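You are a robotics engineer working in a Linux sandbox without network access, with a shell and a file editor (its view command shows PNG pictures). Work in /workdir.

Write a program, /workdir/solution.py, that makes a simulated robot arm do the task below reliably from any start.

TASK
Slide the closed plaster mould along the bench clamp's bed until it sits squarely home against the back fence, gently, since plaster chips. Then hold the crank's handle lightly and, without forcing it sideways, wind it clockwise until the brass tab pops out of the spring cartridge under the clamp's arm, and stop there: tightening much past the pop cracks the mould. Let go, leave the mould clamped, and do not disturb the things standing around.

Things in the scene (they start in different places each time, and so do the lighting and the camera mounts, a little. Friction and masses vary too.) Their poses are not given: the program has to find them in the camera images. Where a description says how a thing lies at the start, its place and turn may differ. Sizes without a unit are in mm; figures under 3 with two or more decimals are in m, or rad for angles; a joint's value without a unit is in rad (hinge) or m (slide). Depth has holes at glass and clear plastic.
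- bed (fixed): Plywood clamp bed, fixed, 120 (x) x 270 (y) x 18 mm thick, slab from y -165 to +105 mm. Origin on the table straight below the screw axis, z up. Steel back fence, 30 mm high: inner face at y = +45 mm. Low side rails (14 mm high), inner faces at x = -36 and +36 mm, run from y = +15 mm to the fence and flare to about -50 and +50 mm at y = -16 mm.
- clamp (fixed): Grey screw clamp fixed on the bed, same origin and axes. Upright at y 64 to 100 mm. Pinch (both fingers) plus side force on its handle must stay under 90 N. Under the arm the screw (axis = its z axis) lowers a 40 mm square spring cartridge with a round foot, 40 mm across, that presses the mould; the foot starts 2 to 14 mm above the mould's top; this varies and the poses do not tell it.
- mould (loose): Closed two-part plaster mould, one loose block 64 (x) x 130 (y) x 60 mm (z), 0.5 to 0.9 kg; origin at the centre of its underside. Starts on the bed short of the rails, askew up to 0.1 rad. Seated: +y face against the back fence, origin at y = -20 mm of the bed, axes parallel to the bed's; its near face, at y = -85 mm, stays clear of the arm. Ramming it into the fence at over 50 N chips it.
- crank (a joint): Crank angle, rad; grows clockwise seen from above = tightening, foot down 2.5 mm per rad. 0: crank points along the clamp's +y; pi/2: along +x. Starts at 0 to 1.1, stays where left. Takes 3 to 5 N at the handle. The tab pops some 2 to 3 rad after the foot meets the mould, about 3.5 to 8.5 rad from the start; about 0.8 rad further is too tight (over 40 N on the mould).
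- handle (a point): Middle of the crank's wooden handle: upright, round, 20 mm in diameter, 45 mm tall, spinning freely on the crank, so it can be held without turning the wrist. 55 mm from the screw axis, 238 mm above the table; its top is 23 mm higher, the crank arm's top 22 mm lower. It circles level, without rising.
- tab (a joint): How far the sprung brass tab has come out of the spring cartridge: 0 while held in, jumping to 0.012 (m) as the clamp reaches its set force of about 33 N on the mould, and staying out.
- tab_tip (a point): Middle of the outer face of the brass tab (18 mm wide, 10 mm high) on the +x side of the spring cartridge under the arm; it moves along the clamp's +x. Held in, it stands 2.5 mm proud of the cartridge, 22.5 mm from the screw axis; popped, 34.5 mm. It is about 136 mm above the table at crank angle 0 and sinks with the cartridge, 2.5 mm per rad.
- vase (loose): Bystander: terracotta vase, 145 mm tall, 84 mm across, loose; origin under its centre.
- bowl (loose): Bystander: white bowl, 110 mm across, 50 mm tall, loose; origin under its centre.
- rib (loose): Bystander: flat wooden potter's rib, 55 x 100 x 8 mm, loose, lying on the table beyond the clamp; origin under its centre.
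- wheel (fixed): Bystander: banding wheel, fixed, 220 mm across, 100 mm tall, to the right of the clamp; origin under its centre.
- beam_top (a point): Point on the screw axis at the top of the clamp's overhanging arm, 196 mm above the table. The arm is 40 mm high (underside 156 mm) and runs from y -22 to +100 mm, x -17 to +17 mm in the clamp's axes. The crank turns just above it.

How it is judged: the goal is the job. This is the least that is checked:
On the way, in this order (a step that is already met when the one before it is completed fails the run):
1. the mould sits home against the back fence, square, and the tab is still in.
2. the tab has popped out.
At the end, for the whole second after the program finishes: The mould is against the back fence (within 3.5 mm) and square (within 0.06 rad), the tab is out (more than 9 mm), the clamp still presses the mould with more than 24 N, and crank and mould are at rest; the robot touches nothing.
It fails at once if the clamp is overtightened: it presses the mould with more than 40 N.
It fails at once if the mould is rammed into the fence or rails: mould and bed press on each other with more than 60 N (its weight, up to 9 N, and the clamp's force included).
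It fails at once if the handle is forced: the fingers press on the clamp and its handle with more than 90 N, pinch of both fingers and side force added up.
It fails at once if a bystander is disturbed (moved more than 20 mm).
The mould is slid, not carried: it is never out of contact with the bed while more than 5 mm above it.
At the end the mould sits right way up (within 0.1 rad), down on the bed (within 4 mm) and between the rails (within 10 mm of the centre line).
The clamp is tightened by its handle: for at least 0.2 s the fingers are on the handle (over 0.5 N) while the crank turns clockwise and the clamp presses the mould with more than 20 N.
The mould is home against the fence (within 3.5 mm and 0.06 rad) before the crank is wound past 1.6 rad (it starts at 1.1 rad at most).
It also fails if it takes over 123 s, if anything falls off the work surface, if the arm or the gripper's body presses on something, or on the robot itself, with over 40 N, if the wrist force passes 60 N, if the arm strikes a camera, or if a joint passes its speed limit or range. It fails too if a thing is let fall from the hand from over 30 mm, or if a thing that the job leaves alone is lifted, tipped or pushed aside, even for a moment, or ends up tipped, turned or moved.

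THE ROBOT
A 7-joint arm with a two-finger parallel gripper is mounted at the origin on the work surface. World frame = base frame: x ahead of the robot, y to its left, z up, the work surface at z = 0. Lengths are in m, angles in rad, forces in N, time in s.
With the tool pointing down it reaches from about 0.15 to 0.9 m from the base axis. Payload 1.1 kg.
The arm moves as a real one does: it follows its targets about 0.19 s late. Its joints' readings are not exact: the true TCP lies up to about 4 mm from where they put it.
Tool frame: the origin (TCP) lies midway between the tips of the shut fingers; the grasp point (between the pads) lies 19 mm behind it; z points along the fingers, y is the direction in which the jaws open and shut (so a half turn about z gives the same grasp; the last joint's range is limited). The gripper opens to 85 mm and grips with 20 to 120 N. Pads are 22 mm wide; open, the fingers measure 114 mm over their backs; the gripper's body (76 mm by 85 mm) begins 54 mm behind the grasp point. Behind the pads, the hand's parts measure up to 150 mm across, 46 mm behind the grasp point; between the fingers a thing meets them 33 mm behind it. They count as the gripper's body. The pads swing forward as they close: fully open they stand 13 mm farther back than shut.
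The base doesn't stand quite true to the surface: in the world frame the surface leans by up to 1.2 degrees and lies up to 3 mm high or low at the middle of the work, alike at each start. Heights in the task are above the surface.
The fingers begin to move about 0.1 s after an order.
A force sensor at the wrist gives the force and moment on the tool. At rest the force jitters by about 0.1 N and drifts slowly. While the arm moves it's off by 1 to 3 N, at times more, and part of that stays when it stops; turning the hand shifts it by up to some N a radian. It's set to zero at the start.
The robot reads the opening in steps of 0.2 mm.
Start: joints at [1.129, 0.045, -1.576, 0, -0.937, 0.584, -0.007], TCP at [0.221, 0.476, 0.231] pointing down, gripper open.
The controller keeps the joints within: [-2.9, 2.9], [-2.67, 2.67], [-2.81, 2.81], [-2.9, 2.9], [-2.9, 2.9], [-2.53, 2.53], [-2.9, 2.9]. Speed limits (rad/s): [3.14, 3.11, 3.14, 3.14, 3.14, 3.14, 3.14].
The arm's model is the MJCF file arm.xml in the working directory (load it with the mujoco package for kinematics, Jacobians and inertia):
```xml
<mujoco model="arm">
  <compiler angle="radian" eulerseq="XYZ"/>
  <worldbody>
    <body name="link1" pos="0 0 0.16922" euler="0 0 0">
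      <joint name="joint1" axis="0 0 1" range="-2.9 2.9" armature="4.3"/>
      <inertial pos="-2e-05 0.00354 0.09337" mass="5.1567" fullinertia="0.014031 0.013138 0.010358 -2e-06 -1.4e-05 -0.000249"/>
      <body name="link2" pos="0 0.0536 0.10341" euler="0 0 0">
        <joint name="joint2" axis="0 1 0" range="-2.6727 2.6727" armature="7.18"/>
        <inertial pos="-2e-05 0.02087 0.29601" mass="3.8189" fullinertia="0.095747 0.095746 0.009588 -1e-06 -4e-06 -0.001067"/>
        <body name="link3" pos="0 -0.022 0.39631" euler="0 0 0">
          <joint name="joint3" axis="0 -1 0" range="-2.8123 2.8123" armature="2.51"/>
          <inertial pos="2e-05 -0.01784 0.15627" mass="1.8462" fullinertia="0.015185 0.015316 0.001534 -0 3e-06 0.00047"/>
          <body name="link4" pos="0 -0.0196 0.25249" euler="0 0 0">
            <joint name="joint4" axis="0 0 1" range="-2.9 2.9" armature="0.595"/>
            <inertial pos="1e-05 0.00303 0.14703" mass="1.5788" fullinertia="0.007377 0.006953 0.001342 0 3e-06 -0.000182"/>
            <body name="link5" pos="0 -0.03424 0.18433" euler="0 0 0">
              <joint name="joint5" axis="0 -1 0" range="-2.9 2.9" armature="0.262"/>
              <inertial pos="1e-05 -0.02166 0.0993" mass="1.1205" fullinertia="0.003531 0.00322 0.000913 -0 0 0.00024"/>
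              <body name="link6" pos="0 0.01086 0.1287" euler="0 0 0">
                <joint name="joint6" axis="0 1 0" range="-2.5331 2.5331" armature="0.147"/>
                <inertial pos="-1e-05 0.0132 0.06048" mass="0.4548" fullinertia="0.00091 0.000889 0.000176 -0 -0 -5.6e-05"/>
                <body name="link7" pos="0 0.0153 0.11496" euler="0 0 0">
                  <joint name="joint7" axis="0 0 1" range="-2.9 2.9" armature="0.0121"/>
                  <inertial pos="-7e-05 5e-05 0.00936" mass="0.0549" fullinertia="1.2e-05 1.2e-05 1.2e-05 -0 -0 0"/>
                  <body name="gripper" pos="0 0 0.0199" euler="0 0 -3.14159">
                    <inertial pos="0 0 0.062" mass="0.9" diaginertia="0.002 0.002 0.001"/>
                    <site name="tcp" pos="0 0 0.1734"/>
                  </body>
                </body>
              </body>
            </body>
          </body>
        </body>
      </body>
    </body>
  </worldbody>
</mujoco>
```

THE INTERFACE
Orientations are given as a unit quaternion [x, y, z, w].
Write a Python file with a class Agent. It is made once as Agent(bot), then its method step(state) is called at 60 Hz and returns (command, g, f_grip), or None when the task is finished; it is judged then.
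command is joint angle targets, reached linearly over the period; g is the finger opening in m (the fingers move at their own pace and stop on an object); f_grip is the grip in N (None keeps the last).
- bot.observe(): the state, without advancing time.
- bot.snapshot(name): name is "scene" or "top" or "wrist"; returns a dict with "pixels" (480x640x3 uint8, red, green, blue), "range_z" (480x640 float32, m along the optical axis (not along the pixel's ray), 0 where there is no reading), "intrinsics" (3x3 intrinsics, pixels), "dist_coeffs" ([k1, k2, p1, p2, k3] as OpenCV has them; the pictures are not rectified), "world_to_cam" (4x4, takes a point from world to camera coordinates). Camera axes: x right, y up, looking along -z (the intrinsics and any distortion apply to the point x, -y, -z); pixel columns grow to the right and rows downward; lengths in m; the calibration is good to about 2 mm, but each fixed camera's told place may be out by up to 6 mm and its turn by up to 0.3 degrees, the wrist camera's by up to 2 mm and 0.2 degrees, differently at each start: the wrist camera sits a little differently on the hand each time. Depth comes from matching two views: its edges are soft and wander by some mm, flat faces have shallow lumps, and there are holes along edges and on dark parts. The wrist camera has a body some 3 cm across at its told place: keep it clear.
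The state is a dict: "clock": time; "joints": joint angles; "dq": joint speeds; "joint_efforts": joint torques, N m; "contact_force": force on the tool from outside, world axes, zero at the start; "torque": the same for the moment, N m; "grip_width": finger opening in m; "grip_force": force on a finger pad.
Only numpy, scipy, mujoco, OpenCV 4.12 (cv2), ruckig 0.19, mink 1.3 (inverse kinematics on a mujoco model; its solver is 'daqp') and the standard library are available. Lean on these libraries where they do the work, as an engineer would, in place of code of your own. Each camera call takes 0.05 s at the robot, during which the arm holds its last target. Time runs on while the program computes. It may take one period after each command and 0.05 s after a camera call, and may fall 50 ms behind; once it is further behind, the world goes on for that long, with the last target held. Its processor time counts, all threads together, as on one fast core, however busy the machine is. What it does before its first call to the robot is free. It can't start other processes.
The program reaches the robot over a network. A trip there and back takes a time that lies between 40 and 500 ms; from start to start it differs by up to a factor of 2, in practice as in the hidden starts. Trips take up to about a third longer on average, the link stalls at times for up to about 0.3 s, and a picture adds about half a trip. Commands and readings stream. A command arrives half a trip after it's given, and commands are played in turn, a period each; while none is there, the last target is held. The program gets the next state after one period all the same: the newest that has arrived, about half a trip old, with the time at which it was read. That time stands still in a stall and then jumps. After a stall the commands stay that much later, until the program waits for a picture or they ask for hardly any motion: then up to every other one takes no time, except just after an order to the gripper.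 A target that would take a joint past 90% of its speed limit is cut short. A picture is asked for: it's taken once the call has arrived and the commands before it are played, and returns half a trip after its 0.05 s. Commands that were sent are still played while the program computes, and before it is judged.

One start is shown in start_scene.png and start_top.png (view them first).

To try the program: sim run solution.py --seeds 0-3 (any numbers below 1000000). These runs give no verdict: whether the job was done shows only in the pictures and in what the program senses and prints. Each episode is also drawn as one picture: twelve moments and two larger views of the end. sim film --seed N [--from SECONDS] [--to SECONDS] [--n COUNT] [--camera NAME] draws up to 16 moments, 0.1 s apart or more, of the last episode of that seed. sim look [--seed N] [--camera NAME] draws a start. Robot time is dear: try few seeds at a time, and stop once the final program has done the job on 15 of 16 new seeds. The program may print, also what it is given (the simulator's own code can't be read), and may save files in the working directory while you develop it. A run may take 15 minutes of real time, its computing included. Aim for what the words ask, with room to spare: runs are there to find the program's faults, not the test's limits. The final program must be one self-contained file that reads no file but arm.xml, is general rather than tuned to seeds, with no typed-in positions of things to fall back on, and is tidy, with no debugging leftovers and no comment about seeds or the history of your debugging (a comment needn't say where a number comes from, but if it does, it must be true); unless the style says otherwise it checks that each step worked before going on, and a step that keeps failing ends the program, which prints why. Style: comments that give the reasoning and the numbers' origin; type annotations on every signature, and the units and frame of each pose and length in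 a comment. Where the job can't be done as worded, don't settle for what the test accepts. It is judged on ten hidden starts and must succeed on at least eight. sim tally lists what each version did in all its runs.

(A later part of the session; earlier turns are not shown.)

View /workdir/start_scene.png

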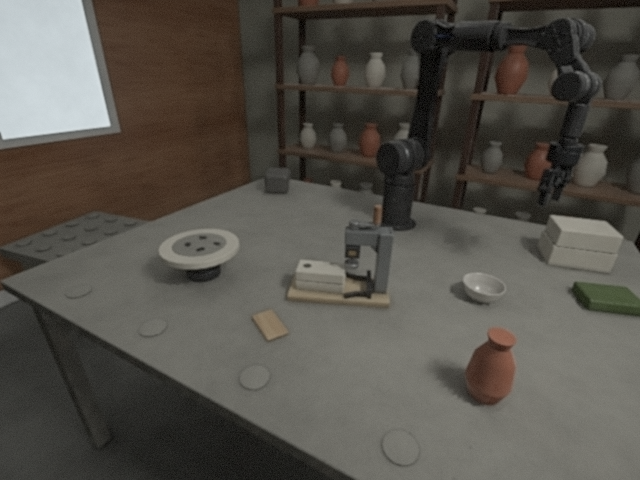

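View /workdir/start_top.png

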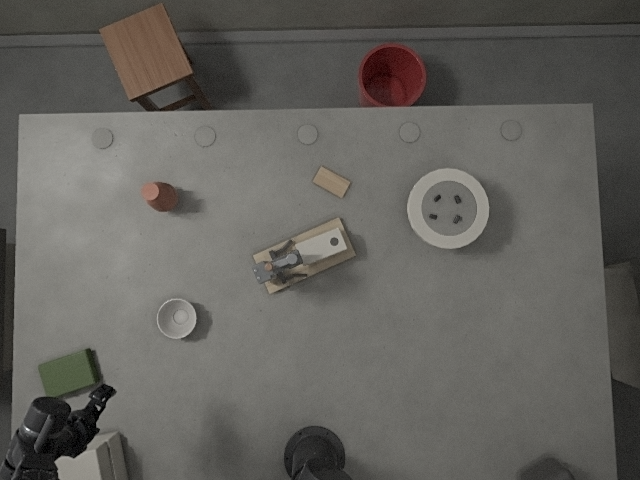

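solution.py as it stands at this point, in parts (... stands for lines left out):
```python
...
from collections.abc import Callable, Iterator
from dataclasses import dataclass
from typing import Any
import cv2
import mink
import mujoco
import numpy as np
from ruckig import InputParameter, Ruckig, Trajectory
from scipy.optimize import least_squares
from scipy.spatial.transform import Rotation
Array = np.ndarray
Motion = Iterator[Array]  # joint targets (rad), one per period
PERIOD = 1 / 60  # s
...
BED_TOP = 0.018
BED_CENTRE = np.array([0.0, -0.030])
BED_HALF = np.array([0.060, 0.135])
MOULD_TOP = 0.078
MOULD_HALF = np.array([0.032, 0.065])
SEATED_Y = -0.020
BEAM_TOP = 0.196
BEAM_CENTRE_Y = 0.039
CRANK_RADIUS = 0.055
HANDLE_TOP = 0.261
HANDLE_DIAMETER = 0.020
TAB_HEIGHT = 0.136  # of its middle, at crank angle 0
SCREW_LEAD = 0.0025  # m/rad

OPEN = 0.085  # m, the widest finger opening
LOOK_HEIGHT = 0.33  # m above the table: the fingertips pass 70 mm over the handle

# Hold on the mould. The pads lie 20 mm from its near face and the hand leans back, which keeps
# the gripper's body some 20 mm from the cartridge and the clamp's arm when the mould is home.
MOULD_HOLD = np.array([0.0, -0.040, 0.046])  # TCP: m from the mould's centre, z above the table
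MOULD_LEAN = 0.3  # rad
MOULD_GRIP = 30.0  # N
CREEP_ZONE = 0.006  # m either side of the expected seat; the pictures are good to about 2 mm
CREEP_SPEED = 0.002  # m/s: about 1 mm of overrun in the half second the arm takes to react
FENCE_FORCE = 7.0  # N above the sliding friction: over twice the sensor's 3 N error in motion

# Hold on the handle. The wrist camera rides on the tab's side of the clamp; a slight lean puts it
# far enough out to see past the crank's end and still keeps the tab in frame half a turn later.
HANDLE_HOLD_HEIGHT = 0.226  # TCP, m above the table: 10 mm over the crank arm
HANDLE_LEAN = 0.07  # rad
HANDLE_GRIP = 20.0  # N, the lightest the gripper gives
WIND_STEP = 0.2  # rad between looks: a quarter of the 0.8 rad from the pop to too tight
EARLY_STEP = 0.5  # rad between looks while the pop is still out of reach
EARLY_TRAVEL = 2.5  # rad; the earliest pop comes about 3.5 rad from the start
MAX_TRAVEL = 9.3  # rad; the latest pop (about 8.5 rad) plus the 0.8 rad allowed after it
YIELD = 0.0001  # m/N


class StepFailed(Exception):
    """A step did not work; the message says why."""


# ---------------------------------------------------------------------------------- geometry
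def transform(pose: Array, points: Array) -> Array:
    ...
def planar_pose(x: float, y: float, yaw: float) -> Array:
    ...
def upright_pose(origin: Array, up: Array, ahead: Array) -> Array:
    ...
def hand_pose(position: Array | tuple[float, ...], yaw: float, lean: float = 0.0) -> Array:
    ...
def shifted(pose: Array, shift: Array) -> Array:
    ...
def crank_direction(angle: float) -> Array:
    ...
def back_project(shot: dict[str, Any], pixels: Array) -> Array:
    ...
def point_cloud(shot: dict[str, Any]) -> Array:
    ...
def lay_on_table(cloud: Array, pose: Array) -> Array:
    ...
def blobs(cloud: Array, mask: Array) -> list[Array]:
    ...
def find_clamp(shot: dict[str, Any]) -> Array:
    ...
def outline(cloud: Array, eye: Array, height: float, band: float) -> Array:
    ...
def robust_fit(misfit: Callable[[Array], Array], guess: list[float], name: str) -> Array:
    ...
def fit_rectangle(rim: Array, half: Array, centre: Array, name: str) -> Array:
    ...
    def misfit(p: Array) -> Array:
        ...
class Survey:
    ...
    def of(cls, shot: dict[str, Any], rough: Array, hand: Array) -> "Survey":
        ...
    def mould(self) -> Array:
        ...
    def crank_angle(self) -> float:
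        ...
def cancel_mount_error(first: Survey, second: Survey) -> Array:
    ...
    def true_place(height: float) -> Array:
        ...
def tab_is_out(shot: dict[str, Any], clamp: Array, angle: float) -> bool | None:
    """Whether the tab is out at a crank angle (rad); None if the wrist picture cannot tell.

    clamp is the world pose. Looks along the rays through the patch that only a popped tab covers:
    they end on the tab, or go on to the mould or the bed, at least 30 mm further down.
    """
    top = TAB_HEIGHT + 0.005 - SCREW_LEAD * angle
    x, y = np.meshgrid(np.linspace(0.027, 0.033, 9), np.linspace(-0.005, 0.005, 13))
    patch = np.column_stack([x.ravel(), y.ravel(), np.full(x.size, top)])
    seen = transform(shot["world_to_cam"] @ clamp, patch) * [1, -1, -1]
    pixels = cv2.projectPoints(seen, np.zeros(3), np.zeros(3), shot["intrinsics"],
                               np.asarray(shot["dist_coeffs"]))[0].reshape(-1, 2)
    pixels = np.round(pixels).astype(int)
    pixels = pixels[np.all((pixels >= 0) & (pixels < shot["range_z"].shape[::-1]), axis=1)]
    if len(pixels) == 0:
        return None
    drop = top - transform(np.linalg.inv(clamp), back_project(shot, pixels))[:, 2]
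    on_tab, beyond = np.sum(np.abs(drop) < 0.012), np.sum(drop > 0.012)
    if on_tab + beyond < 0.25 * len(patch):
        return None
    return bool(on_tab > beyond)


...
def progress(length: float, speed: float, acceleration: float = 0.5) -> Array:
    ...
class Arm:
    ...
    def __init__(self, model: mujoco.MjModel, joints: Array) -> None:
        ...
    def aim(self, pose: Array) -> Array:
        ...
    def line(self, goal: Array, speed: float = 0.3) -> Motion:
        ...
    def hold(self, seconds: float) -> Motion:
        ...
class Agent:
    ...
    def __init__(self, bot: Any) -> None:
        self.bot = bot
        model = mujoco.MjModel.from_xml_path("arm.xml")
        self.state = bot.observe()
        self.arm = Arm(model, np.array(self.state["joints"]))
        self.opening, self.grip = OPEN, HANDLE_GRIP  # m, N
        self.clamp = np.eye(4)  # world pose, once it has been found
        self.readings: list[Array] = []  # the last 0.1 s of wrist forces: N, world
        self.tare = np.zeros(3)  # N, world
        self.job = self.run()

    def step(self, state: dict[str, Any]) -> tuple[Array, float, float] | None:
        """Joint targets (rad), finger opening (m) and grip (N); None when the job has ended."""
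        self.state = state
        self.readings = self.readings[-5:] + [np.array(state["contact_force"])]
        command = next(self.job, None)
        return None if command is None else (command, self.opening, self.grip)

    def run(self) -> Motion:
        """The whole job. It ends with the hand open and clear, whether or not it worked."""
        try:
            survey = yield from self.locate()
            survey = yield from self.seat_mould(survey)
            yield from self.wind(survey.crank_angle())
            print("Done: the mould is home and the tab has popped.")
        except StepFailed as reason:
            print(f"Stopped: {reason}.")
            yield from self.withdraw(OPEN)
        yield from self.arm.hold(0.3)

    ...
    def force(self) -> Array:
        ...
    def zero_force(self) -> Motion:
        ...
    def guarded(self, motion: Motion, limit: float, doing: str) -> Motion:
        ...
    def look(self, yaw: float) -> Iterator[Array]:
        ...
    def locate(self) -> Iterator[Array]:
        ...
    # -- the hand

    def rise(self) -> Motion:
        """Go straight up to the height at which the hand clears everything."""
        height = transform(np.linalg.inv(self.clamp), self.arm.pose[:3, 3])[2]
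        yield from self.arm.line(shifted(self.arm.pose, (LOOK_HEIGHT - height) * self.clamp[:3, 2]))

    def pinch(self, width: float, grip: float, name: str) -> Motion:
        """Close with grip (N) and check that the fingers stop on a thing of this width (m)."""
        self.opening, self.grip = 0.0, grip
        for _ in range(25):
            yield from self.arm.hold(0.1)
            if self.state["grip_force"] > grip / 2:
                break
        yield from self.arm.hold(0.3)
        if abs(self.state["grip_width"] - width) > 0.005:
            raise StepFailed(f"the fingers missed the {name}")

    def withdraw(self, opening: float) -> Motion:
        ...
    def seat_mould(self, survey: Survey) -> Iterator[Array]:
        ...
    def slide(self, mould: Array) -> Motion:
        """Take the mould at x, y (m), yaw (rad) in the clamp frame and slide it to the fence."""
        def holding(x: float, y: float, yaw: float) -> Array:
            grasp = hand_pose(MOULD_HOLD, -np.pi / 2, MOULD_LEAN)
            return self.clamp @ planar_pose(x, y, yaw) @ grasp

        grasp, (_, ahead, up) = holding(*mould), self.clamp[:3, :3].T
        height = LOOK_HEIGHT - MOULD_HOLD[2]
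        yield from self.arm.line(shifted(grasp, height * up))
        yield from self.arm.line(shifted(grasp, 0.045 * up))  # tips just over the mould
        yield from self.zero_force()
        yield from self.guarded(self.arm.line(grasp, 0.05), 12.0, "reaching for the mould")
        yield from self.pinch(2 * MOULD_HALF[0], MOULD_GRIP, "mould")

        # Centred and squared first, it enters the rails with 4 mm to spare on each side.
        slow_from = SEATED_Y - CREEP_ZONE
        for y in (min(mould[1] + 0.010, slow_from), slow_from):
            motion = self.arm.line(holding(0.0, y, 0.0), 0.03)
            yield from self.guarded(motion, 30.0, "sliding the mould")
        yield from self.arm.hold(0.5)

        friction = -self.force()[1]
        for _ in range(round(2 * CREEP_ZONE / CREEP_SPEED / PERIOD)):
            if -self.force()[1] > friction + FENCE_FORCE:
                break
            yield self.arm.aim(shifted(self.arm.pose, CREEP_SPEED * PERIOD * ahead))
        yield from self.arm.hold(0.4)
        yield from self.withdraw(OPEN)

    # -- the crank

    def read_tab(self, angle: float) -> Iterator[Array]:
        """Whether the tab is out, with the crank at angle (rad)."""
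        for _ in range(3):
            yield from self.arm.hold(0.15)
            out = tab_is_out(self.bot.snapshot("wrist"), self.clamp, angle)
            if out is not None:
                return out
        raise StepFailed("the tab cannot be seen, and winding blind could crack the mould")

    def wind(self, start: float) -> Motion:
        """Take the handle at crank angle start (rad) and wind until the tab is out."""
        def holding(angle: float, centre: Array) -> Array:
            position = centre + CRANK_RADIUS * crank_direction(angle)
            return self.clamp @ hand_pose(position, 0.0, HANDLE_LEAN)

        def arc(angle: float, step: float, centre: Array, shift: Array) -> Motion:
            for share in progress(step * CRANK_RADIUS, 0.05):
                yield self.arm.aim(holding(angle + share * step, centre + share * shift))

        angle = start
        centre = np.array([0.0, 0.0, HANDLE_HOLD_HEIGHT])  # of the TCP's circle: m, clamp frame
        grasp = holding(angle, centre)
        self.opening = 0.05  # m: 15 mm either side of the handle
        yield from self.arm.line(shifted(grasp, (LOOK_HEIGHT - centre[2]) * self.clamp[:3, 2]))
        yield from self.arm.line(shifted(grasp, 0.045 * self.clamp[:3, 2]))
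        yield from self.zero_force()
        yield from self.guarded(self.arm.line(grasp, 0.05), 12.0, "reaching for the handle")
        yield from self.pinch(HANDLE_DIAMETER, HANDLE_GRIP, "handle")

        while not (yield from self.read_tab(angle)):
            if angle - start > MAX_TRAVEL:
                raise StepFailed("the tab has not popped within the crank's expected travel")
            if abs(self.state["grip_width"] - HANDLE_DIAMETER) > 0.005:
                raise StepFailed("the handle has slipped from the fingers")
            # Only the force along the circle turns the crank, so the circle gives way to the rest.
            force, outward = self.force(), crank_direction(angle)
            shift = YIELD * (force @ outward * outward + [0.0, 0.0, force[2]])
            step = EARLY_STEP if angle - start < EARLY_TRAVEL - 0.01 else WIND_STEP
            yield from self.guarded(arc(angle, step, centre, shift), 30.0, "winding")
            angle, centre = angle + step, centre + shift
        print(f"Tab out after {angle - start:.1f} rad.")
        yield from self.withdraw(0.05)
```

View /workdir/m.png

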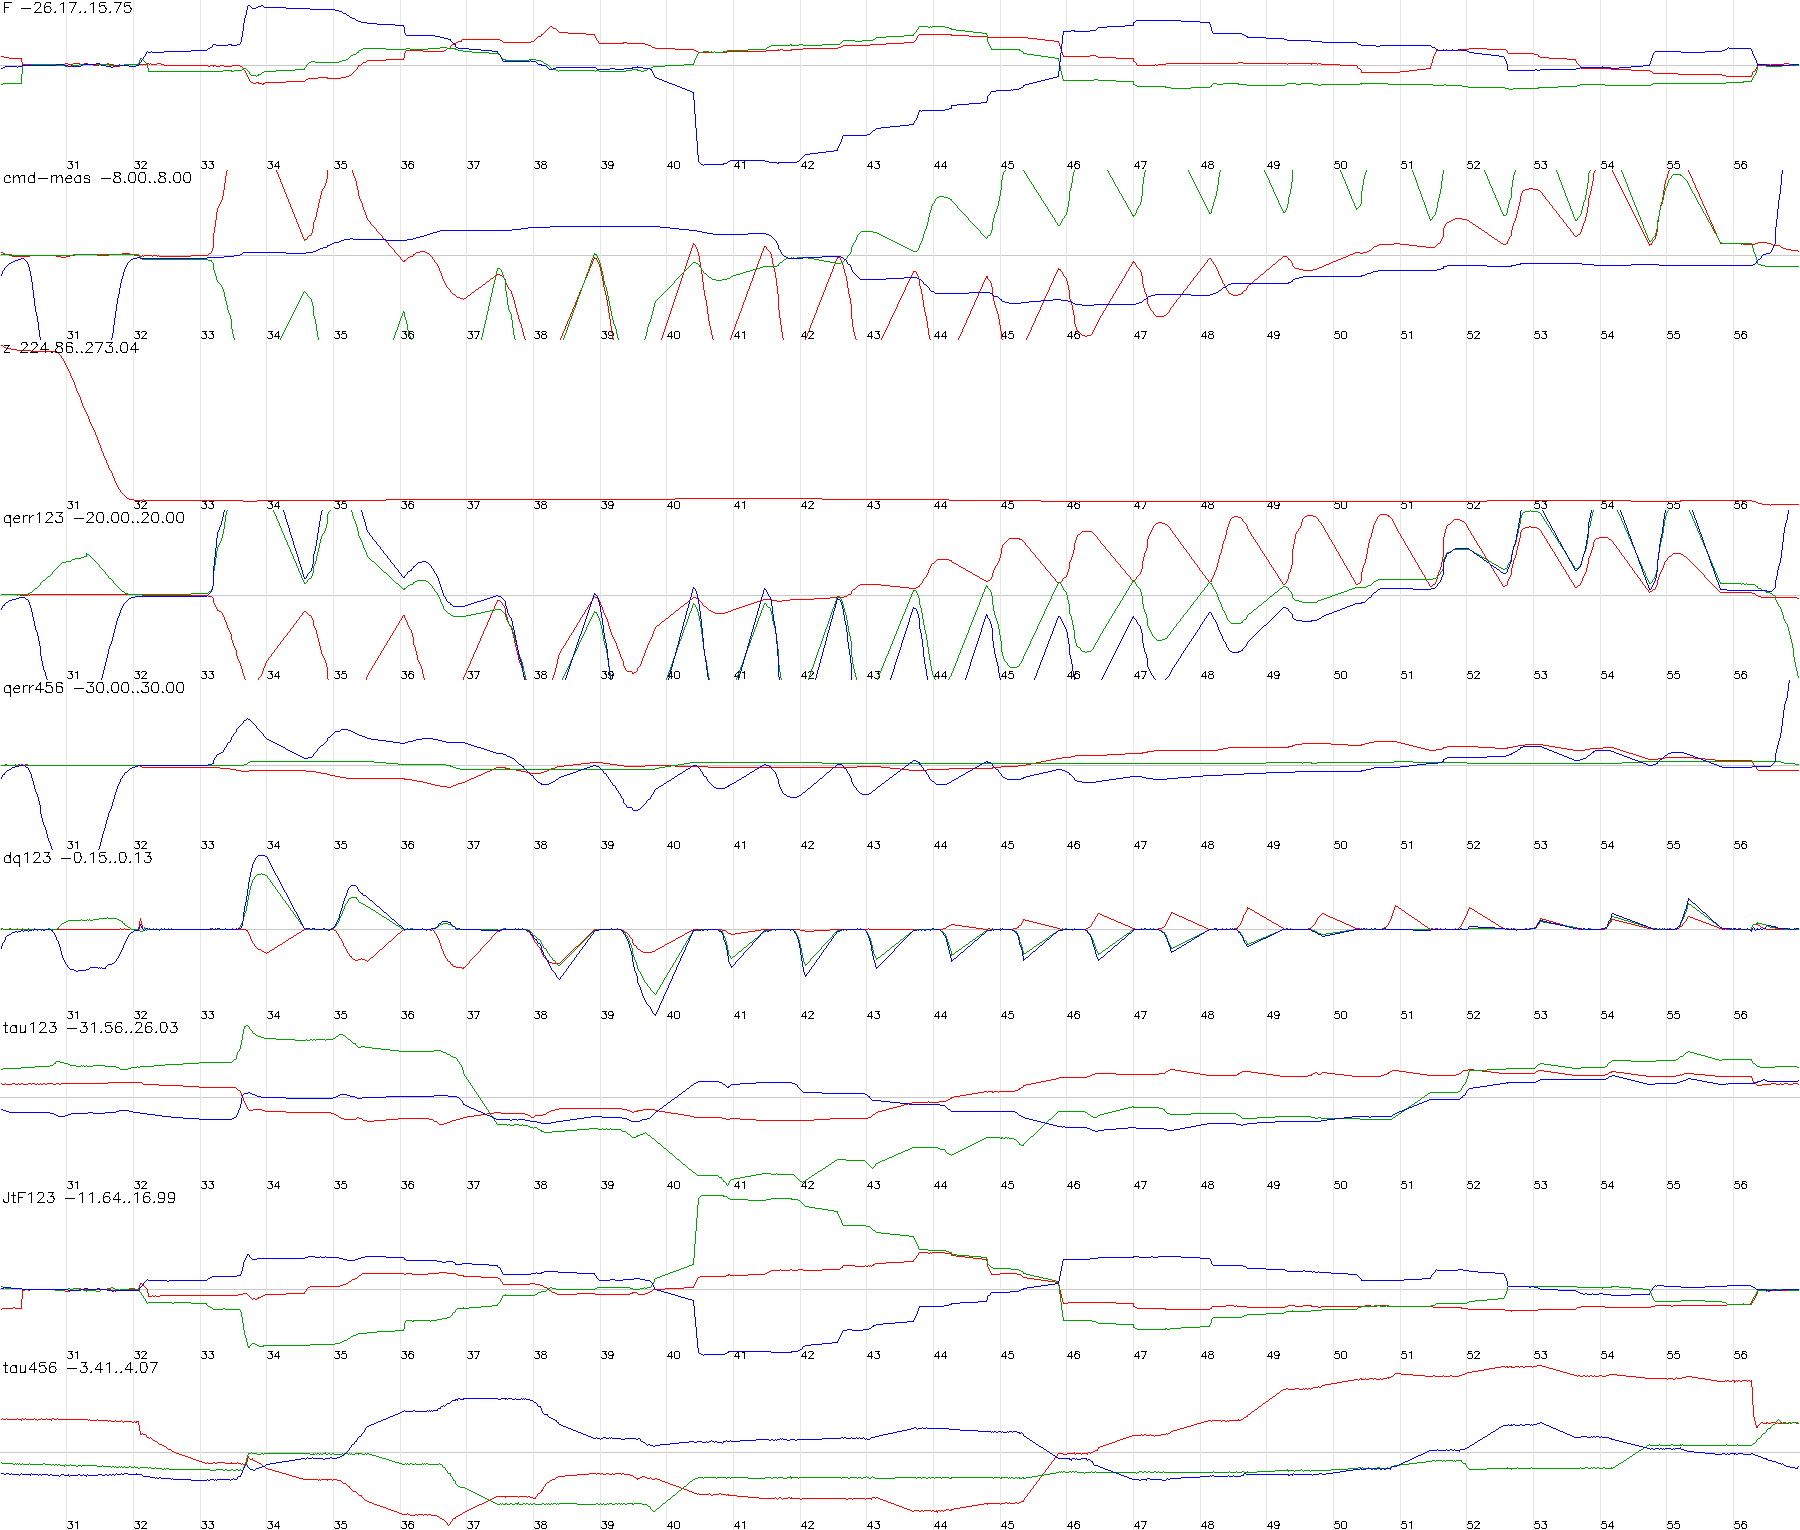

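```bash
cd /workdir; cat > an5.py <<'E'
import sys,pickle,numpy as np,cv2,mujoco,solution as S
np.set_printoptions(precision=1,suppress=True,linewidth=250,floatmode='fixed',formatter={'float':'{:5.1f}'.format})
m=mujoco.MjModel.from_xml_path('arm.xml');d=mujoco.MjData(m)
sh,log=pickle.load(open(sys.argv[1],'rb'))
arm=S.Arm(m,log[0][0]['joints']);C=log[-1][4];Ci=np.linalg.inv(C)
Q=[arm.aim(l[1]) for l in log]
def row(i,j):
    st=log[i][0];d.qpos[:]=st['joints'];d.qvel[:]=0;mujoco.mj_forward(m,d);J=np.zeros((3,7));mujoco.mj_jacSite(m,d,J,None,0)
    F=log[i][2]
    print(f"{st['clock']:.2f}",'e',(Q[j]-st['joints'])[:6]*1e3,'tau',(st['joint_efforts']-d.qfrc_bias)[:6],'JtF',(J.T@C[:3,:3]@F)[:6],'F',F,'M',st['torque']@C[:3,:3],'dx',(log[j][1][:3,3]-d.site_xpos[0])@C[:3,:3]*1e3)
for s in sh[1:]: row(s['i']+12,s['i'])
print()
for i,l in enumerate(log):
    if (12.3<l[0]['clock']<13.2 and i%4==0) or (13.2<l[0]['clock']<23.3 and i%30==0): row(i,i)
E
python an5.py d/r_597*
```

```text
5.08 e [ -0.0   0.0   0.0  -0.0   0.0  -0.0] tau [ -4.9  11.1   5.6   1.5   0.1   1.0] JtF [  0.2  -0.2  -1.2   0.1  -1.4   1.1] F [ -3.6   0.4  -0.0] M [ -0.0   0.0  -0.0] dx [  0.0  -0.0  -0.0]
7.92 e [ -0.0   0.0   0.0   0.0   0.0  -0.0] tau [ -4.9  11.1   5.6   1.6   0.2   0.9] JtF [  3.9  -0.4  -1.8   2.5  -2.2   1.7] F [ -5.2   6.4  -0.0] M [  0.0   0.0  -0.1] dx [  0.0  -0.0   0.0]
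27.98 e [  0.0  -0.0  -0.0  -0.1  -0.0  -0.1] tau [  4.8 -10.7  -5.6  -1.6  -0.4  -1.1] JtF [ -3.0   0.6   0.3  -1.9   0.7  -0.6] F [  1.7  -4.8  -0.7] M [ -0.0   0.0  -0.0] dx [  0.0  -0.0  -0.0]
33.27 e [ -0.2   0.2  -0.3  -0.8  -0.1  -0.1] tau [  3.7  12.6  -7.9  -0.5  -0.8  -1.3] JtF [ -1.0  -3.4   2.4  -0.7   0.2   0.2] F [ -0.2  -1.6   5.2] M [ -0.4   0.1   0.0] dx [ -0.1  -0.4  -0.3]
34.76 e [ -4.1   2.8   3.9  -2.2   1.3   2.3] tau [ -5.6  20.6  -0.5  -1.3  -0.1  -0.3] JtF [  0.6  -9.7   5.9   0.3  -0.5   1.3] F [ -3.4   0.7  14.5] M [  0.0   0.8  -0.0] dx [  1.4  -3.6   0.2]
36.21 e [ -5.0   1.4   4.4  -5.2   0.3   8.1] tau [ -7.7  16.5   0.3  -2.9  -0.6   1.9] JtF [  2.8  -5.5   5.3   1.6   2.0  -1.0] F [  3.8   4.1   7.8] M [  0.6  -0.5  -0.1] dx [ -0.7  -5.6   1.4]
37.67 e [ -1.2  -3.6  -0.1  -0.9  -1.6   4.4] tau [ -5.8 -10.0  -8.2  -2.1  -2.4   2.5] JtF [  1.0  -0.9   2.8   0.6   2.5  -1.8] F [  6.0   1.3   1.0] M [  0.2  -1.0  -0.0] dx [ -1.9  -1.2   2.4]
39.09 e [ -0.4  -4.0   0.5   1.0  -1.6  -0.2] tau [ -4.0 -11.4  -7.1  -1.0  -2.4   0.6] JtF [ -0.8   0.5   1.7  -0.5   2.3  -1.8] F [  5.7  -1.6  -1.1] M [ -0.3  -1.1   0.0] dx [ -0.2   0.2   2.9]
40.57 e [ -0.6  -2.0   2.2  -0.5   0.8   0.0] tau [ -7.3 -28.2   5.6  -2.0  -1.2   0.5] JtF [  2.4  17.0 -11.6   1.8  -0.2  -1.5] F [  3.3   3.5 -26.1] M [  0.5  -1.1  -0.1] dx [  1.2  -0.7   2.4]
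41.67 e [ -1.1  -1.8   1.9  -0.9   0.8   0.3] tau [ -8.4 -27.6   5.2  -2.2  -1.2   0.6] JtF [  3.5  16.4 -11.2   2.5   0.0  -1.7] F [  4.0   5.2 -25.6] M [  0.8  -1.2  -0.1] dx [  1.0  -1.2   2.1]
42.77 e [ -0.7  -0.1  -0.5  -1.0   0.7   0.5] tau [ -7.6 -22.6   1.4  -2.2  -1.2   0.7] JtF [  4.3  11.5  -7.1   3.0   0.9  -1.8] F [  5.2   6.4 -18.4] M [  1.1  -1.2  -0.1] dx [ -0.1  -0.9  -0.1]
43.89 e [  1.7   1.4  -3.0  -2.1   0.6   1.7] tau [ -1.7 -18.2  -2.5  -2.7  -1.2   1.1] JtF [  6.6   7.2  -3.0   4.5   2.3  -2.4] F [  8.0  10.0 -12.0] M [  1.8  -1.5  -0.2] dx [ -1.6   0.3  -2.2]
44.98 e [  3.3   2.5  -4.6  -1.3   0.6   1.3] tau [  1.9 -14.6  -5.1  -2.4  -1.2   1.0] JtF [  2.8   3.9  -0.5   2.0   2.5  -2.2] F [  7.2   4.1  -6.8] M [  0.8  -1.3  -0.1] dx [ -2.1   1.6  -3.8]
46.07 e [  2.9   3.3  -5.1   2.6   0.7  -1.6] tau [  7.1  -5.1 -10.7  -0.1  -1.0  -0.4] JtF [ -2.3  -5.5   5.5  -1.7   1.5  -0.6] F [  2.3  -3.9   8.9] M [ -0.6  -0.3   0.0] dx [ -1.3   2.9  -4.5]
47.17 e [  3.4   3.8  -5.3   4.1   0.7  -4.2] tau [  8.2  -3.5 -11.1   0.8  -0.9  -1.3] JtF [ -3.3  -7.0   5.9  -2.4   0.8   0.1] F [  0.0  -5.6  11.7] M [ -0.9   0.2   0.1] dx [ -0.6   3.8  -4.9]
48.33 e [  3.2   3.1  -4.3   5.3   0.7  -3.8] tau [  7.7  -5.7  -9.5   1.4  -1.0  -1.1] JtF [ -2.9  -4.9   4.3  -2.1   0.7  -0.0] F [  0.5  -5.0   8.2] M [ -0.8   0.0   0.1] dx [ -0.3   4.1  -4.0]
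49.39 e [  2.5   2.2  -3.0   6.6   0.8  -2.9] tau [  7.5  -6.9  -8.6   2.9  -0.9  -1.0] JtF [ -2.9  -3.8   3.3  -2.1   0.5  -0.0] F [  0.3  -4.9   6.4] M [ -0.7   0.0   0.0] dx [ -0.1   4.2  -2.9]
50.52 e [  2.5   1.9  -2.0   7.4   1.0  -2.4] tau [  7.6  -7.8  -7.1   3.4  -0.7  -0.8] JtF [ -2.9  -2.9   1.7  -2.1  -0.5   0.7] F [ -1.9  -4.9   5.1] M [ -0.7   0.4   0.0] dx [  0.2   4.5  -2.2]
51.65 e [  1.9   3.9   1.5   5.5   1.1   0.4] tau [  8.0   1.8  -0.9   3.6  -0.4   0.1] JtF [ -3.1  -2.5   3.5  -2.2   1.8  -1.1] F [  3.9  -5.3   3.9] M [ -0.9  -0.7   0.1] dx [  0.7   3.4  -1.6]
52.73 e [  2.1   6.4   5.3   6.3   0.5   3.3] tau [  8.5  10.3   5.2   4.0  -0.8   1.3] JtF [ -3.7   0.7   0.5  -2.6   1.1  -0.9] F [  3.0  -6.2  -1.4] M [ -1.0  -0.6   0.1] dx [  1.0   3.9  -1.2]
53.83 e [  1.8   6.3   5.8   5.4   0.6   1.7] tau [  7.8  10.6   6.4   3.5  -0.8   0.7] JtF [ -2.9   0.4  -0.8  -2.0  -0.5   0.3] F [ -0.9  -5.0  -0.6] M [ -0.9   0.1   0.1] dx [  1.8   3.4  -0.9]
54.91 e [  0.6   2.6   1.2   2.0   1.3  -0.2] tau [  7.6  13.1   4.8   3.4   0.3   0.1] JtF [ -2.8  -2.1   0.8  -2.0  -0.8   0.8] F [ -2.2  -4.9   3.7] M [ -0.9   0.4   0.1] dx [  0.9   1.3  -1.0]
56.02 e [  0.6   2.8   1.2   1.8   1.4  -0.8] tau [  7.4  13.5   4.8   3.3   0.3  -0.1] JtF [ -2.6  -2.6   0.8  -1.8  -1.1   1.1] F [ -3.0  -4.5   4.4] M [ -0.8   0.6   0.1] dx [  1.1   1.2  -1.1]

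12.36 e [ -0.2  12.0  -3.8   3.0  -0.1 -15.3] tau [ -4.8  11.5  -5.5   1.6   0.0  -1.1] JtF [ -0.1   0.1   0.0  -0.1   0.1  -0.1] F [  0.1  -0.2  -0.1] M [ -0.1   0.1  -0.1] dx [  0.4   0.8  -9.7]
12.44 e [ -0.1   7.2  -2.2   2.5  -0.1  -9.2] tau [ -4.8  10.3  -5.2   1.6   0.0  -1.1] JtF [ -0.2   0.0  -0.0  -0.1   0.0  -0.0] F [ -0.1  -0.3  -0.0] M [ -0.2   0.0  -0.1] dx [  0.4   0.7  -5.6]
12.50 e [ -0.0   4.2  -1.2   1.7  -0.1  -5.7] tau [ -4.8   9.0  -4.9   1.5   0.0  -1.1] JtF [ -0.0  -0.0  -0.1  -0.0  -0.2   0.1] F [ -0.4   0.1   0.1] M [ -0.1   0.1  -0.1] dx [  0.4   0.5  -3.3]
12.53 e [ -0.0   3.2  -0.9   1.5  -0.1  -4.6] tau [ -4.8   8.7  -4.9   1.5   0.0  -1.0] JtF [  0.2  -0.1  -0.2   0.1  -0.2   0.2] F [ -0.5   0.3   0.3] M [ -0.2   0.0  -0.1] dx [  0.4   0.4  -2.5]
12.63 e [ -0.0   0.8  -0.2   0.8  -0.1  -1.6] tau [ -4.8   9.6  -5.1   1.6   0.0  -1.0] JtF [  0.1  -0.0  -0.1   0.0  -0.1   0.1] F [ -0.3   0.2   0.2] M [ -0.1   0.0  -0.1] dx [  0.3   0.2  -0.6]
12.69 e [ -0.0   0.4  -0.1   0.6  -0.1  -0.9] tau [ -4.8  10.4  -5.3   1.6  -0.0  -1.0] JtF [  0.1  -0.0  -0.1   0.1  -0.1   0.1] F [ -0.2   0.2   0.1] M [ -0.2   0.1  -0.1] dx [  0.2   0.2  -0.3]
12.78 e [  0.2   0.6  -0.4  -0.1  -0.1   0.5] tau [ -3.2  11.3  -5.4   1.1  -0.1  -0.7] JtF [ -0.4  -4.2   2.7   0.4  -0.1   0.3] F [ -0.5  -0.5   6.6] M [  0.2   0.5   0.0] dx [ -0.5   0.3  -0.5]
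12.82 e [  0.4   0.6  -0.4  -0.3  -0.1   0.5] tau [ -3.5  11.3  -5.4   1.1  -0.0  -0.7] JtF [ -1.3  -9.5   6.0   0.6  -0.2   0.7] F [ -1.3  -1.8  15.0] M [  0.2   0.5   0.1] dx [ -0.5   0.3  -0.5]
12.90 e [  0.4   0.6  -0.4  -0.4  -0.1   0.5] tau [ -3.9  11.4  -5.4   1.1  -0.0  -0.8] JtF [ -1.0  -8.8   5.6   0.7  -0.2   0.7] F [ -1.1  -1.4  13.8] M [  0.2   0.6   0.1] dx [ -0.5   0.3  -0.5]
12.96 e [  0.4   0.6  -0.4  -0.4  -0.1   0.5] tau [ -3.8  11.5  -5.5   1.2  -0.1  -0.8] JtF [ -1.0  -8.7   5.4   0.7  -0.2   0.7] F [ -1.2  -1.4  13.7] M [  0.2   0.6   0.1] dx [ -0.5   0.3  -0.5]
13.02 e [  0.4   0.6  -0.4  -0.4  -0.1   0.5] tau [ -3.9  11.5  -5.4   1.2  -0.1  -0.8] JtF [ -1.1  -8.6   5.4   0.6  -0.2   0.7] F [ -1.2  -1.4  13.6] M [  0.2   0.6   0.1] dx [ -0.5   0.3  -0.5]
13.10 e [  0.7   0.4  -0.6  -0.3  -0.1   0.3] tau [ -3.8  11.4  -5.4   1.2  -0.0  -0.8] JtF [ -1.0  -8.7   5.5   0.7  -0.2   0.7] F [ -1.2  -1.4  13.7] M [  0.2   0.6   0.1] dx [ -0.5   0.5  -0.5]
13.18 e [  2.2  -0.8  -2.4  -0.0  -0.1  -0.8] tau [ -3.8  11.4  -5.4   1.1  -0.0  -0.8] JtF [ -1.0  -8.7   5.4   0.7  -0.2   0.7] F [ -1.2  -1.4  13.7] M [  0.2   0.6   0.1] dx [ -0.6   1.8  -0.5]
13.57 e [ 13.2  -8.8 -14.4   2.1  -0.1  -8.2] tau [  0.0   7.7  -7.9   1.3  -0.1  -1.0] JtF [ -1.0  -8.7   5.4   0.7  -0.2   0.7] F [ -1.2  -1.3  13.7] M [  0.2   0.6   0.1] dx [ -1.3  10.3  -0.5]
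14.05 e [ 24.2 -11.6 -19.2   4.8  -0.2  -9.7] tau [  9.7   1.1 -13.8   2.5  -0.0  -1.2] JtF [ -4.9 -11.9   9.1  -0.9   1.5  -0.4] F [  0.2  -7.7  17.5] M [ -0.5   0.6  -0.0] dx [ -1.1  18.8  -0.5]
14.55 e [ 29.0 -13.0 -21.2   5.8  -0.2 -11.7] tau [ 10.1   1.0 -13.9   2.7  -0.1  -1.3] JtF [ -4.8 -11.9   8.8  -1.0   1.3  -0.2] F [ -0.4  -7.6  17.8] M [ -0.4   0.6   0.0] dx [ -1.1  22.2  -0.5]
15.07 e [ 28.3 -11.7 -19.3   5.6  -0.2 -11.0] tau [ 10.0   1.1 -13.8   2.7  -0.1  -1.3] JtF [ -5.3 -12.2   9.2  -1.1   1.4  -0.3] F [ -0.3  -8.3  18.3] M [ -0.4   0.6   0.0] dx [ -1.2  21.4  -0.5]
15.53 e [ 30.5 -11.8 -19.3   5.8  -0.2 -11.6] tau [ 10.2   1.0 -13.8   2.7  -0.1  -1.4] JtF [ -5.1 -12.1   8.9  -1.1   1.2  -0.2] F [ -0.4  -8.0  18.2] M [ -0.5   0.6   0.0] dx [ -1.3  22.7  -0.5]
16.07 e [ 10.0  -3.8  -7.4   2.9  -0.2  -2.5] tau [  9.2   1.4 -13.5   2.6  -0.0  -1.4] JtF [ -5.2 -11.8   8.7  -1.2   1.2  -0.1] F [ -0.6  -8.1  18.1] M [ -0.4   0.6   0.0] dx [ -1.4   8.1  -0.5]
16.57 e [  7.5  -2.9  -6.0   2.6  -0.2  -1.4] tau [ 10.2   1.1 -13.7   2.7  -0.1  -1.4] JtF [ -5.3 -12.1   8.9  -1.2   1.2  -0.2] F [ -0.5  -8.3  18.3] M [ -0.5   0.6   0.1] dx [ -1.4   6.4  -0.5]
17.05 e [  7.8  -3.0  -6.2   2.8  -0.2  -1.5] tau [ 10.1   1.2 -13.8   2.8  -0.0  -1.4] JtF [ -5.2 -12.1   9.0  -1.1   1.2  -0.2] F [ -0.5  -8.2  18.5] M [ -0.5   0.6   0.0] dx [ -1.4   6.7  -0.5]
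17.56 e [  7.8  -3.0  -6.2   3.0  -0.2  -1.5] tau [ 10.1   1.2 -13.8   2.9  -0.1  -1.4] JtF [ -5.2 -12.1   9.0  -1.1   1.3  -0.2] F [ -0.3  -8.1  18.4] M [ -0.4   0.6   0.0] dx [ -1.4   6.7  -0.5]
18.07 e [  7.8  -3.0  -6.2   2.8  -0.2  -1.5] tau [ 10.1   1.2 -13.7   2.7  -0.1  -1.4] JtF [ -5.1 -12.1   9.0  -1.0   1.2  -0.2] F [ -0.3  -8.0  18.4] M [ -0.5   0.6   0.0] dx [ -1.4   6.7  -0.5]
18.56 e [  7.8  -3.0  -6.2   3.0  -0.2  -1.5] tau [ 10.1   1.2 -13.8   2.9  -0.0  -1.4] JtF [ -5.2 -12.2   9.0  -1.1   1.2  -0.1] F [ -0.5  -8.1  18.6] M [ -0.4   0.6   0.0] dx [ -1.4   6.7  -0.5]
19.06 e [  7.8  -3.0  -6.2   2.8  -0.2  -1.5] tau [ 10.0   1.2 -13.7   2.8  -0.1  -1.4] JtF [ -5.2 -12.1   8.9  -1.1   1.2  -0.2] F [ -0.4  -8.2  18.4] M [ -0.5   0.6   0.0] dx [ -1.4   6.6  -0.5]
19.56 e [  7.9  -3.0  -6.2   3.0  -0.2  -1.5] tau [ 10.1   1.2 -13.8   2.9  -0.0  -1.4] JtF [ -5.4 -12.2   9.1  -1.2   1.3  -0.2] F [ -0.3  -8.5  18.5] M [ -0.4   0.6   0.0] dx [ -1.4   6.7  -0.5]
20.07 e [  7.8  -3.0  -6.2   2.8  -0.2  -1.5] tau [ 10.1   1.1 -13.7   2.8  -0.0  -1.4] JtF [ -5.3 -12.0   8.8  -1.2   1.2  -0.1] F [ -0.6  -8.3  18.4] M [ -0.5   0.6   0.0] dx [ -1.5   6.6  -0.5]
20.57 e [  7.8  -2.9  -6.2   3.0  -0.2  -1.5] tau [ 10.1   1.2 -13.8   2.9  -0.0  -1.4] JtF [ -5.3 -12.1   9.0  -1.2   1.3  -0.2] F [ -0.3  -8.3  18.4] M [ -0.4   0.6   0.0] dx [ -1.5   6.7  -0.5]
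21.07 e [  7.8  -2.9  -6.1   2.8  -0.2  -1.5] tau [ 10.1   1.2 -13.7   2.7  -0.1  -1.4] JtF [ -5.3 -12.1   8.9  -1.2   1.2  -0.1] F [ -0.6  -8.3  18.5] M [ -0.5   0.6   0.0] dx [ -1.5   6.6  -0.5]
21.56 e [  7.8  -2.9  -6.2   3.0  -0.2  -1.5] tau [ 10.1   1.2 -13.8   2.9  -0.1  -1.4] JtF [ -5.3 -12.1   9.0  -1.2   1.2  -0.2] F [ -0.4  -8.3  18.5] M [ -0.5   0.6   0.0] dx [ -1.5   6.7  -0.5]
22.07 e [  8.2  -2.9  -6.2   2.8  -0.2  -1.5] tau [ 11.4   1.2 -13.7   2.8  -0.1  -1.4] JtF [ -6.3 -12.2   9.1  -1.7   1.4  -0.3] F [ -0.7  -9.8  18.5] M [ -0.8   0.7   0.1] dx [ -1.5   6.9  -0.5]
22.56 e [  8.3  -2.6  -5.8   3.1  -0.2  -0.9] tau [ 14.1   1.1 -14.0   2.8  -0.0  -1.3] JtF [ -9.2 -12.4   9.5  -3.4   1.8  -0.5] F [ -1.4 -14.3  18.7] M [ -1.5   1.0   0.3] dx [ -1.5   7.1  -0.5]
23.07 e [  6.5  -2.7  -2.6   1.1  -0.1   0.1] tau [  4.5   0.9  -5.3   1.3  -0.0  -1.0] JtF [ -3.8  -4.2   3.3  -1.6   0.7  -0.2] F [ -0.7  -6.0   6.4] M [ -0.1   0.0  -0.1] dx [ -0.4   4.8   0.7]
```

```bash
cd /workdir; cat > ed.py <<'E'
s=open('solution.py').read()
def rep(a,b):
    global s
    assert s.count(a)==1,a
    s=s.replace(a,b)
rep('''OPEN = 0.085  # m, the widest finger opening
''','''OPEN = 0.085  # m, the widest finger opening
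GRIP = 20.0  # N, the lightest the gripper gives; enough for both the mould and the handle
''')
rep('''MOULD_GRIP = 30.0  # N
CREEP_ZONE = 0.006  # m either side of the expected seat; the pictures are good to about 2 mm
CREEP_SPEED = 0.002  # m/s: about 1 mm of overrun in the half second the arm takes to react
''','''CREEP_FROM = 0.005  # m short of the seat; the pictures place the mould to about 2 mm
CREEP_TRAVEL = 0.022  # m; under load the hand was measured to trail its target by some 7 mm
CREEP_SPEED = 0.0025  # m/s: at a measured 3 to 4 N/mm, about 6 N more while the arm reacts
''')
rep('''HANDLE_GRIP = 20.0  # N, the lightest the gripper gives
''','')
rep('''YIELD = 0.0001  # m/N
''','''GIVE = 0.0001  # m/N; below the arm's own compliance, so giving way cannot overshoot
''')
rep("self.opening, self.grip = OPEN, HANDLE_GRIP  # m, N","self.opening = OPEN  # m")
rep("self.opening, self.grip)","self.opening, GRIP)")
rep('''width: float, grip: float, name: str) -> Motion:
        """Close with grip (N) and check that the fingers stop on a thing of this width (m)."""
        self.opening, self.grip = 0.0, grip''','''width: float, name: str) -> Motion:
        """Close the fingers and check that they stop on a thing of this width (m)."""
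        self.opening = 0.0''')
rep("> grip / 2","> GRIP / 2")
rep("MOULD_GRIP, ","");rep("HANDLE_GRIP, ","")
rep("SEATED_Y - CREEP_ZONE","SEATED_Y - CREEP_FROM")
rep("2 * CREEP_ZONE / CREEP_SPEED","CREEP_TRAVEL / CREEP_SPEED")
rep('''        yield from self.arm.hold(0.4)
        yield from self.withdraw(OPEN)''','''        else:
            raise StepFailed("the fence was not felt where it should be")
        yield from self.arm.hold(0.4)
        yield from self.withdraw(OPEN)''')
rep("self.wind(survey.crank_angle())","self.wind(survey)")
rep("np.linspace(0.027, 0.033, 9)","np.linspace(0.026, 0.032, 9)")
i=s.index("    def read_tab");
s=s[:i]+'''    def read_tab(self, survey: Survey, angle: float) -> Iterator[Array]:
        """Whether the tab is out, with the crank at angle (rad).

        The survey was taken with the hand turned as it is now, so its camera error cancels.
        """
        for _ in range(3):
            yield from self.arm.hold(0.2)  # lets the crank catch up with the last target
            out = tab_is_out(self.bot.snapshot("wrist"), survey.clamp, angle)
            if out is not None:
                return out
        raise StepFailed("the tab cannot be seen, and winding blind could crack the mould")

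    def wind(self, survey: Survey) -> Motion:
        """Take the handle where the survey shows it and wind until the tab is out."""
        def holding(angle: float, centre: Array) -> Array:
            position = centre + CRANK_RADIUS * crank_direction(angle)
            return self.clamp @ hand_pose(position, 0.0, HANDLE_LEAN)

        def arc(angle: float, step: float, centre: Array, shift: Array) -> Motion:
            for share in progress(step * CRANK_RADIUS, 0.05):
                yield self.arm.aim(holding(angle + share * step, centre + share * shift))

        angle = start = survey.crank_angle()
        centre = np.array([0.0, 0.0, HANDLE_HOLD_HEIGHT])  # of the TCP's circle: m, clamp frame
        grasp, up = holding(angle, centre), self.clamp[:3, 2]
        self.opening = HANDLE_OPENING
        yield from self.arm.line(shifted(grasp, (LOOK_HEIGHT - HANDLE_HOLD_HEIGHT) * up))
        yield from self.arm.line(shifted(grasp, 0.045 * up))  # tips just over the handle
        yield from self.zero_force()
        yield from self.guarded(self.arm.line(grasp, 0.05), 12.0, "reaching for the handle")
        yield from self.pinch(HANDLE_DIAMETER, "handle")

        while not (yield from self.read_tab(survey, angle)):
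            yield from self.arm.hold(0.1)  # replaces the readings from before the picture
            if angle - start > MAX_TRAVEL:
                raise StepFailed("the tab has not popped within the crank's expected travel")
            if abs(self.state["grip_width"] - HANDLE_DIAMETER) > 0.005:
                raise StepFailed("the handle has slipped from the fingers")
            # Only the force along the circle turns the crank, so the circle gives way to the rest.
            # Radial steps add up and home in on the screw axis. Vertical ones do not: the pads
            # lock the hand's height, and the servo would build a lasting offset into a hard pull.
            force, outward = self.force(), crank_direction(angle)
            shift = GIVE * (force @ outward) * outward
            shift[2] = HANDLE_HOLD_HEIGHT + GIVE * force[2] - centre[2]
            step = EARLY_STEP if angle - start < EARLY_TRAVEL - 0.01 else WIND_STEP
            yield from self.guarded(arc(angle, step, centre, shift), 35.0, "winding")
            angle, centre = angle + step, centre + shift
        print(f"Tab out after {angle - start:.1f} rad.")
        yield from self.withdraw(HANDLE_OPENING)
'''
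rep('''HANDLE_LEAN = 0.07  # rad
''','''HANDLE_LEAN = 0.07  # rad
HANDLE_OPENING = 0.05  # m: 15 mm either side of the handle
''')
open('solution.py','w').write(s)
E
python ed.py
cat > summ.py <<'E'
import sys,pickle,numpy as np,mujoco,solution as S
np.set_printoptions(precision=1,suppress=True,linewidth=250)
m=mujoco.MjModel.from_xml_path('arm.xml');d=mujoco.MjData(m)
def fk(q): d.qpos[:]=q;mujoco.mj_kinematics(m,d);return d.site_xpos[0].copy()
for f in sys.argv[1:]:
    sh,log=pickle.load(open(f,'rb'));C=log[-1][4];Ci=np.linalg.inv(C)
    sl=[l for l in log if 'slide' in l[3] and l[0]['grip_force']>5];w=[l for l in log if 'wind' in l[3] and l[0]['grip_force']>5]
    F=np.array([l[2] for l in sl]);cr=[l for l in sl if l[3].endswith('slide')]
    print(f,'yaw %.2f'%np.arctan2(C[1,0],C[0,0]),'| slide Fx %.1f fric %.1f Fy %.1f Fz %.1f..%.1f creep %.1fmm seat %.1f'%(abs(F[:,0]).max(),-cr[0][2][1],-F[:,1].min(),F[:,2].min(),F[:,2].max(),len(cr)/60*2.5,1e3*S.transform(Ci,fk(sl[-1][0]['joints']))[1]),end='')
    if not w: print();continue
    F=np.array([l[2] for l in w]);p=np.array([S.transform(Ci,fk(l[0]['joints'])) for l in w]);u=p[:,:2]/np.linalg.norm(p[:,:2],axis=1)[:,None];r=(F[:,:2]*u).sum(1)
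    a=[s['angle'] for s in sh if 'angle' in s];th=np.unwrap(np.arctan2(*u.T))
    print(' | wind rad max %.1f rms %.1f side %.1f Fz %.1f..%.1f grip %.1f start %.2f end %.2f/%.2f None %d'%(abs(r).max(),np.sqrt((r**2).mean()),np.linalg.norm(F[:,:2],axis=1).max(),F[:,2].min(),F[:,2].max(),max(l[0]['grip_force'] for l in w),a[0],a[-1],th[-1],sum(s.get('res',0) is None for s in sh)))
E
mkdir -p old; mv d/r_* old; cat solution.py devtail.py > dev.py && sim run dev.py --seeds 1-4; python summ.py d/r_*
```

```text
seed 1: ran (61.08 s, 0.26 s of it while the program computed)
  peaks (forces smoothed over 0.04 s; joint_speed as a share of its limit): {'wrist_N': 26.11, 'joint_speed': 0.46}
  printed:
    Mould: 0.4 mm from the fence, 1.2 mm off centre, -0.012 rad askew.
    Tab out after 5.3 rad.
    Done: the mould is home and the tab has popped.
    /workdir/d/r_597_218_15394.pkl
seed 2: ran (59.28 s, 0.13 s of it while the program computed)
  peaks (forces smoothed over 0.04 s; joint_speed as a share of its limit): {'wrist_N': 33.12, 'joint_speed': 0.45}
  printed:
    Mould: 0.6 mm from the fence, 0.8 mm off centre, -0.005 rad askew.
    Tab out after 5.5 rad.
    Done: the mould is home and the tab has popped.
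    /workdir/d/r_566_101_15399.pkl
seed 3: ran (64.67 s, 0.2 s of it while the program computed)
  peaks (forces smoothed over 0.04 s; joint_speed as a share of its limit): {'wrist_N': 25.74, 'joint_speed': 0.46}
  printed:
    Mould: 0.9 mm from the fence, 2.2 mm off centre, -0.014 rad askew.
    Tab out after 5.9 rad.
    Done: the mould is home and the tab has popped.
    /workdir/d/r_455_37_15394.pkl
seed 4: ran (58.24 s, 0.17 s of it while the program computed)
  peaks (forces smoothed over 0.04 s; joint_speed as a share of its limit): {'wrist_N': 33.43, 'joint_speed': 0.46}
  printed:
    Mould: 0.3 mm from the fence, 1.0 mm off centre, -0.007 rad askew.
    Tab out after 5.1 rad.
    Done: the mould is home and the tab has popped.
    /workdir/d/r_557_151_15389.pkl
seed 1 drawn, picture: /workdir/pics/film_9_1.png
seed 2 drawn, picture: /workdir/pics/film_9_2.png
seed 3 drawn, picture: /workdir/pics/film_9_3.png
seed 4 drawn, picture: /workdir/pics/film_9_4.png
4 run
d/r_455_37_15394.pkl yaw 0.06 | slide Fx 3.2 fric 7.9 Fy 18.7 Fz 1.8..19.2 creep 10.2mm seat -60.8 | wind rad max 5.8 rms 3.2 side 7.3 Fz 0.9..19.6 grip 24.1 start 0.50 end 6.40/6.33 None 0
d/r_557_151_15389.pkl yaw -0.34 | slide Fx 4.7 fric 9.4 Fy 21.2 Fz 3.6..25.6 creep 9.6mm seat -60.4 | wind rad max 5.2 rms 2.6 side 6.6 Fz 0.2..15.6 grip 24.0 start 0.49 end 5.59/5.54 None 0
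d/r_566_101_15399.pkl yaw -0.34 | slide Fx 5.2 fric 10.1 Fy 21.6 Fz 1.9..25.0 creep 9.5mm seat -60.9 | wind rad max 6.8 rms 3.0 side 8.1 Fz 0.8..15.4 grip 23.9 start 0.50 end 6.00/5.95 None 0
d/r_597_218_15394.pkl yaw 0.35 | slide Fx 2.6 fric 7.7 Fy 18.7 Fz 3.4..18.5 creep 11.8mm seat -61.3 | wind rad max 7.1 rms 3.4 side 7.7 Fz 0.6..17.0 grip 24.0 start 0.38 end 5.68/5.62 None 0
```

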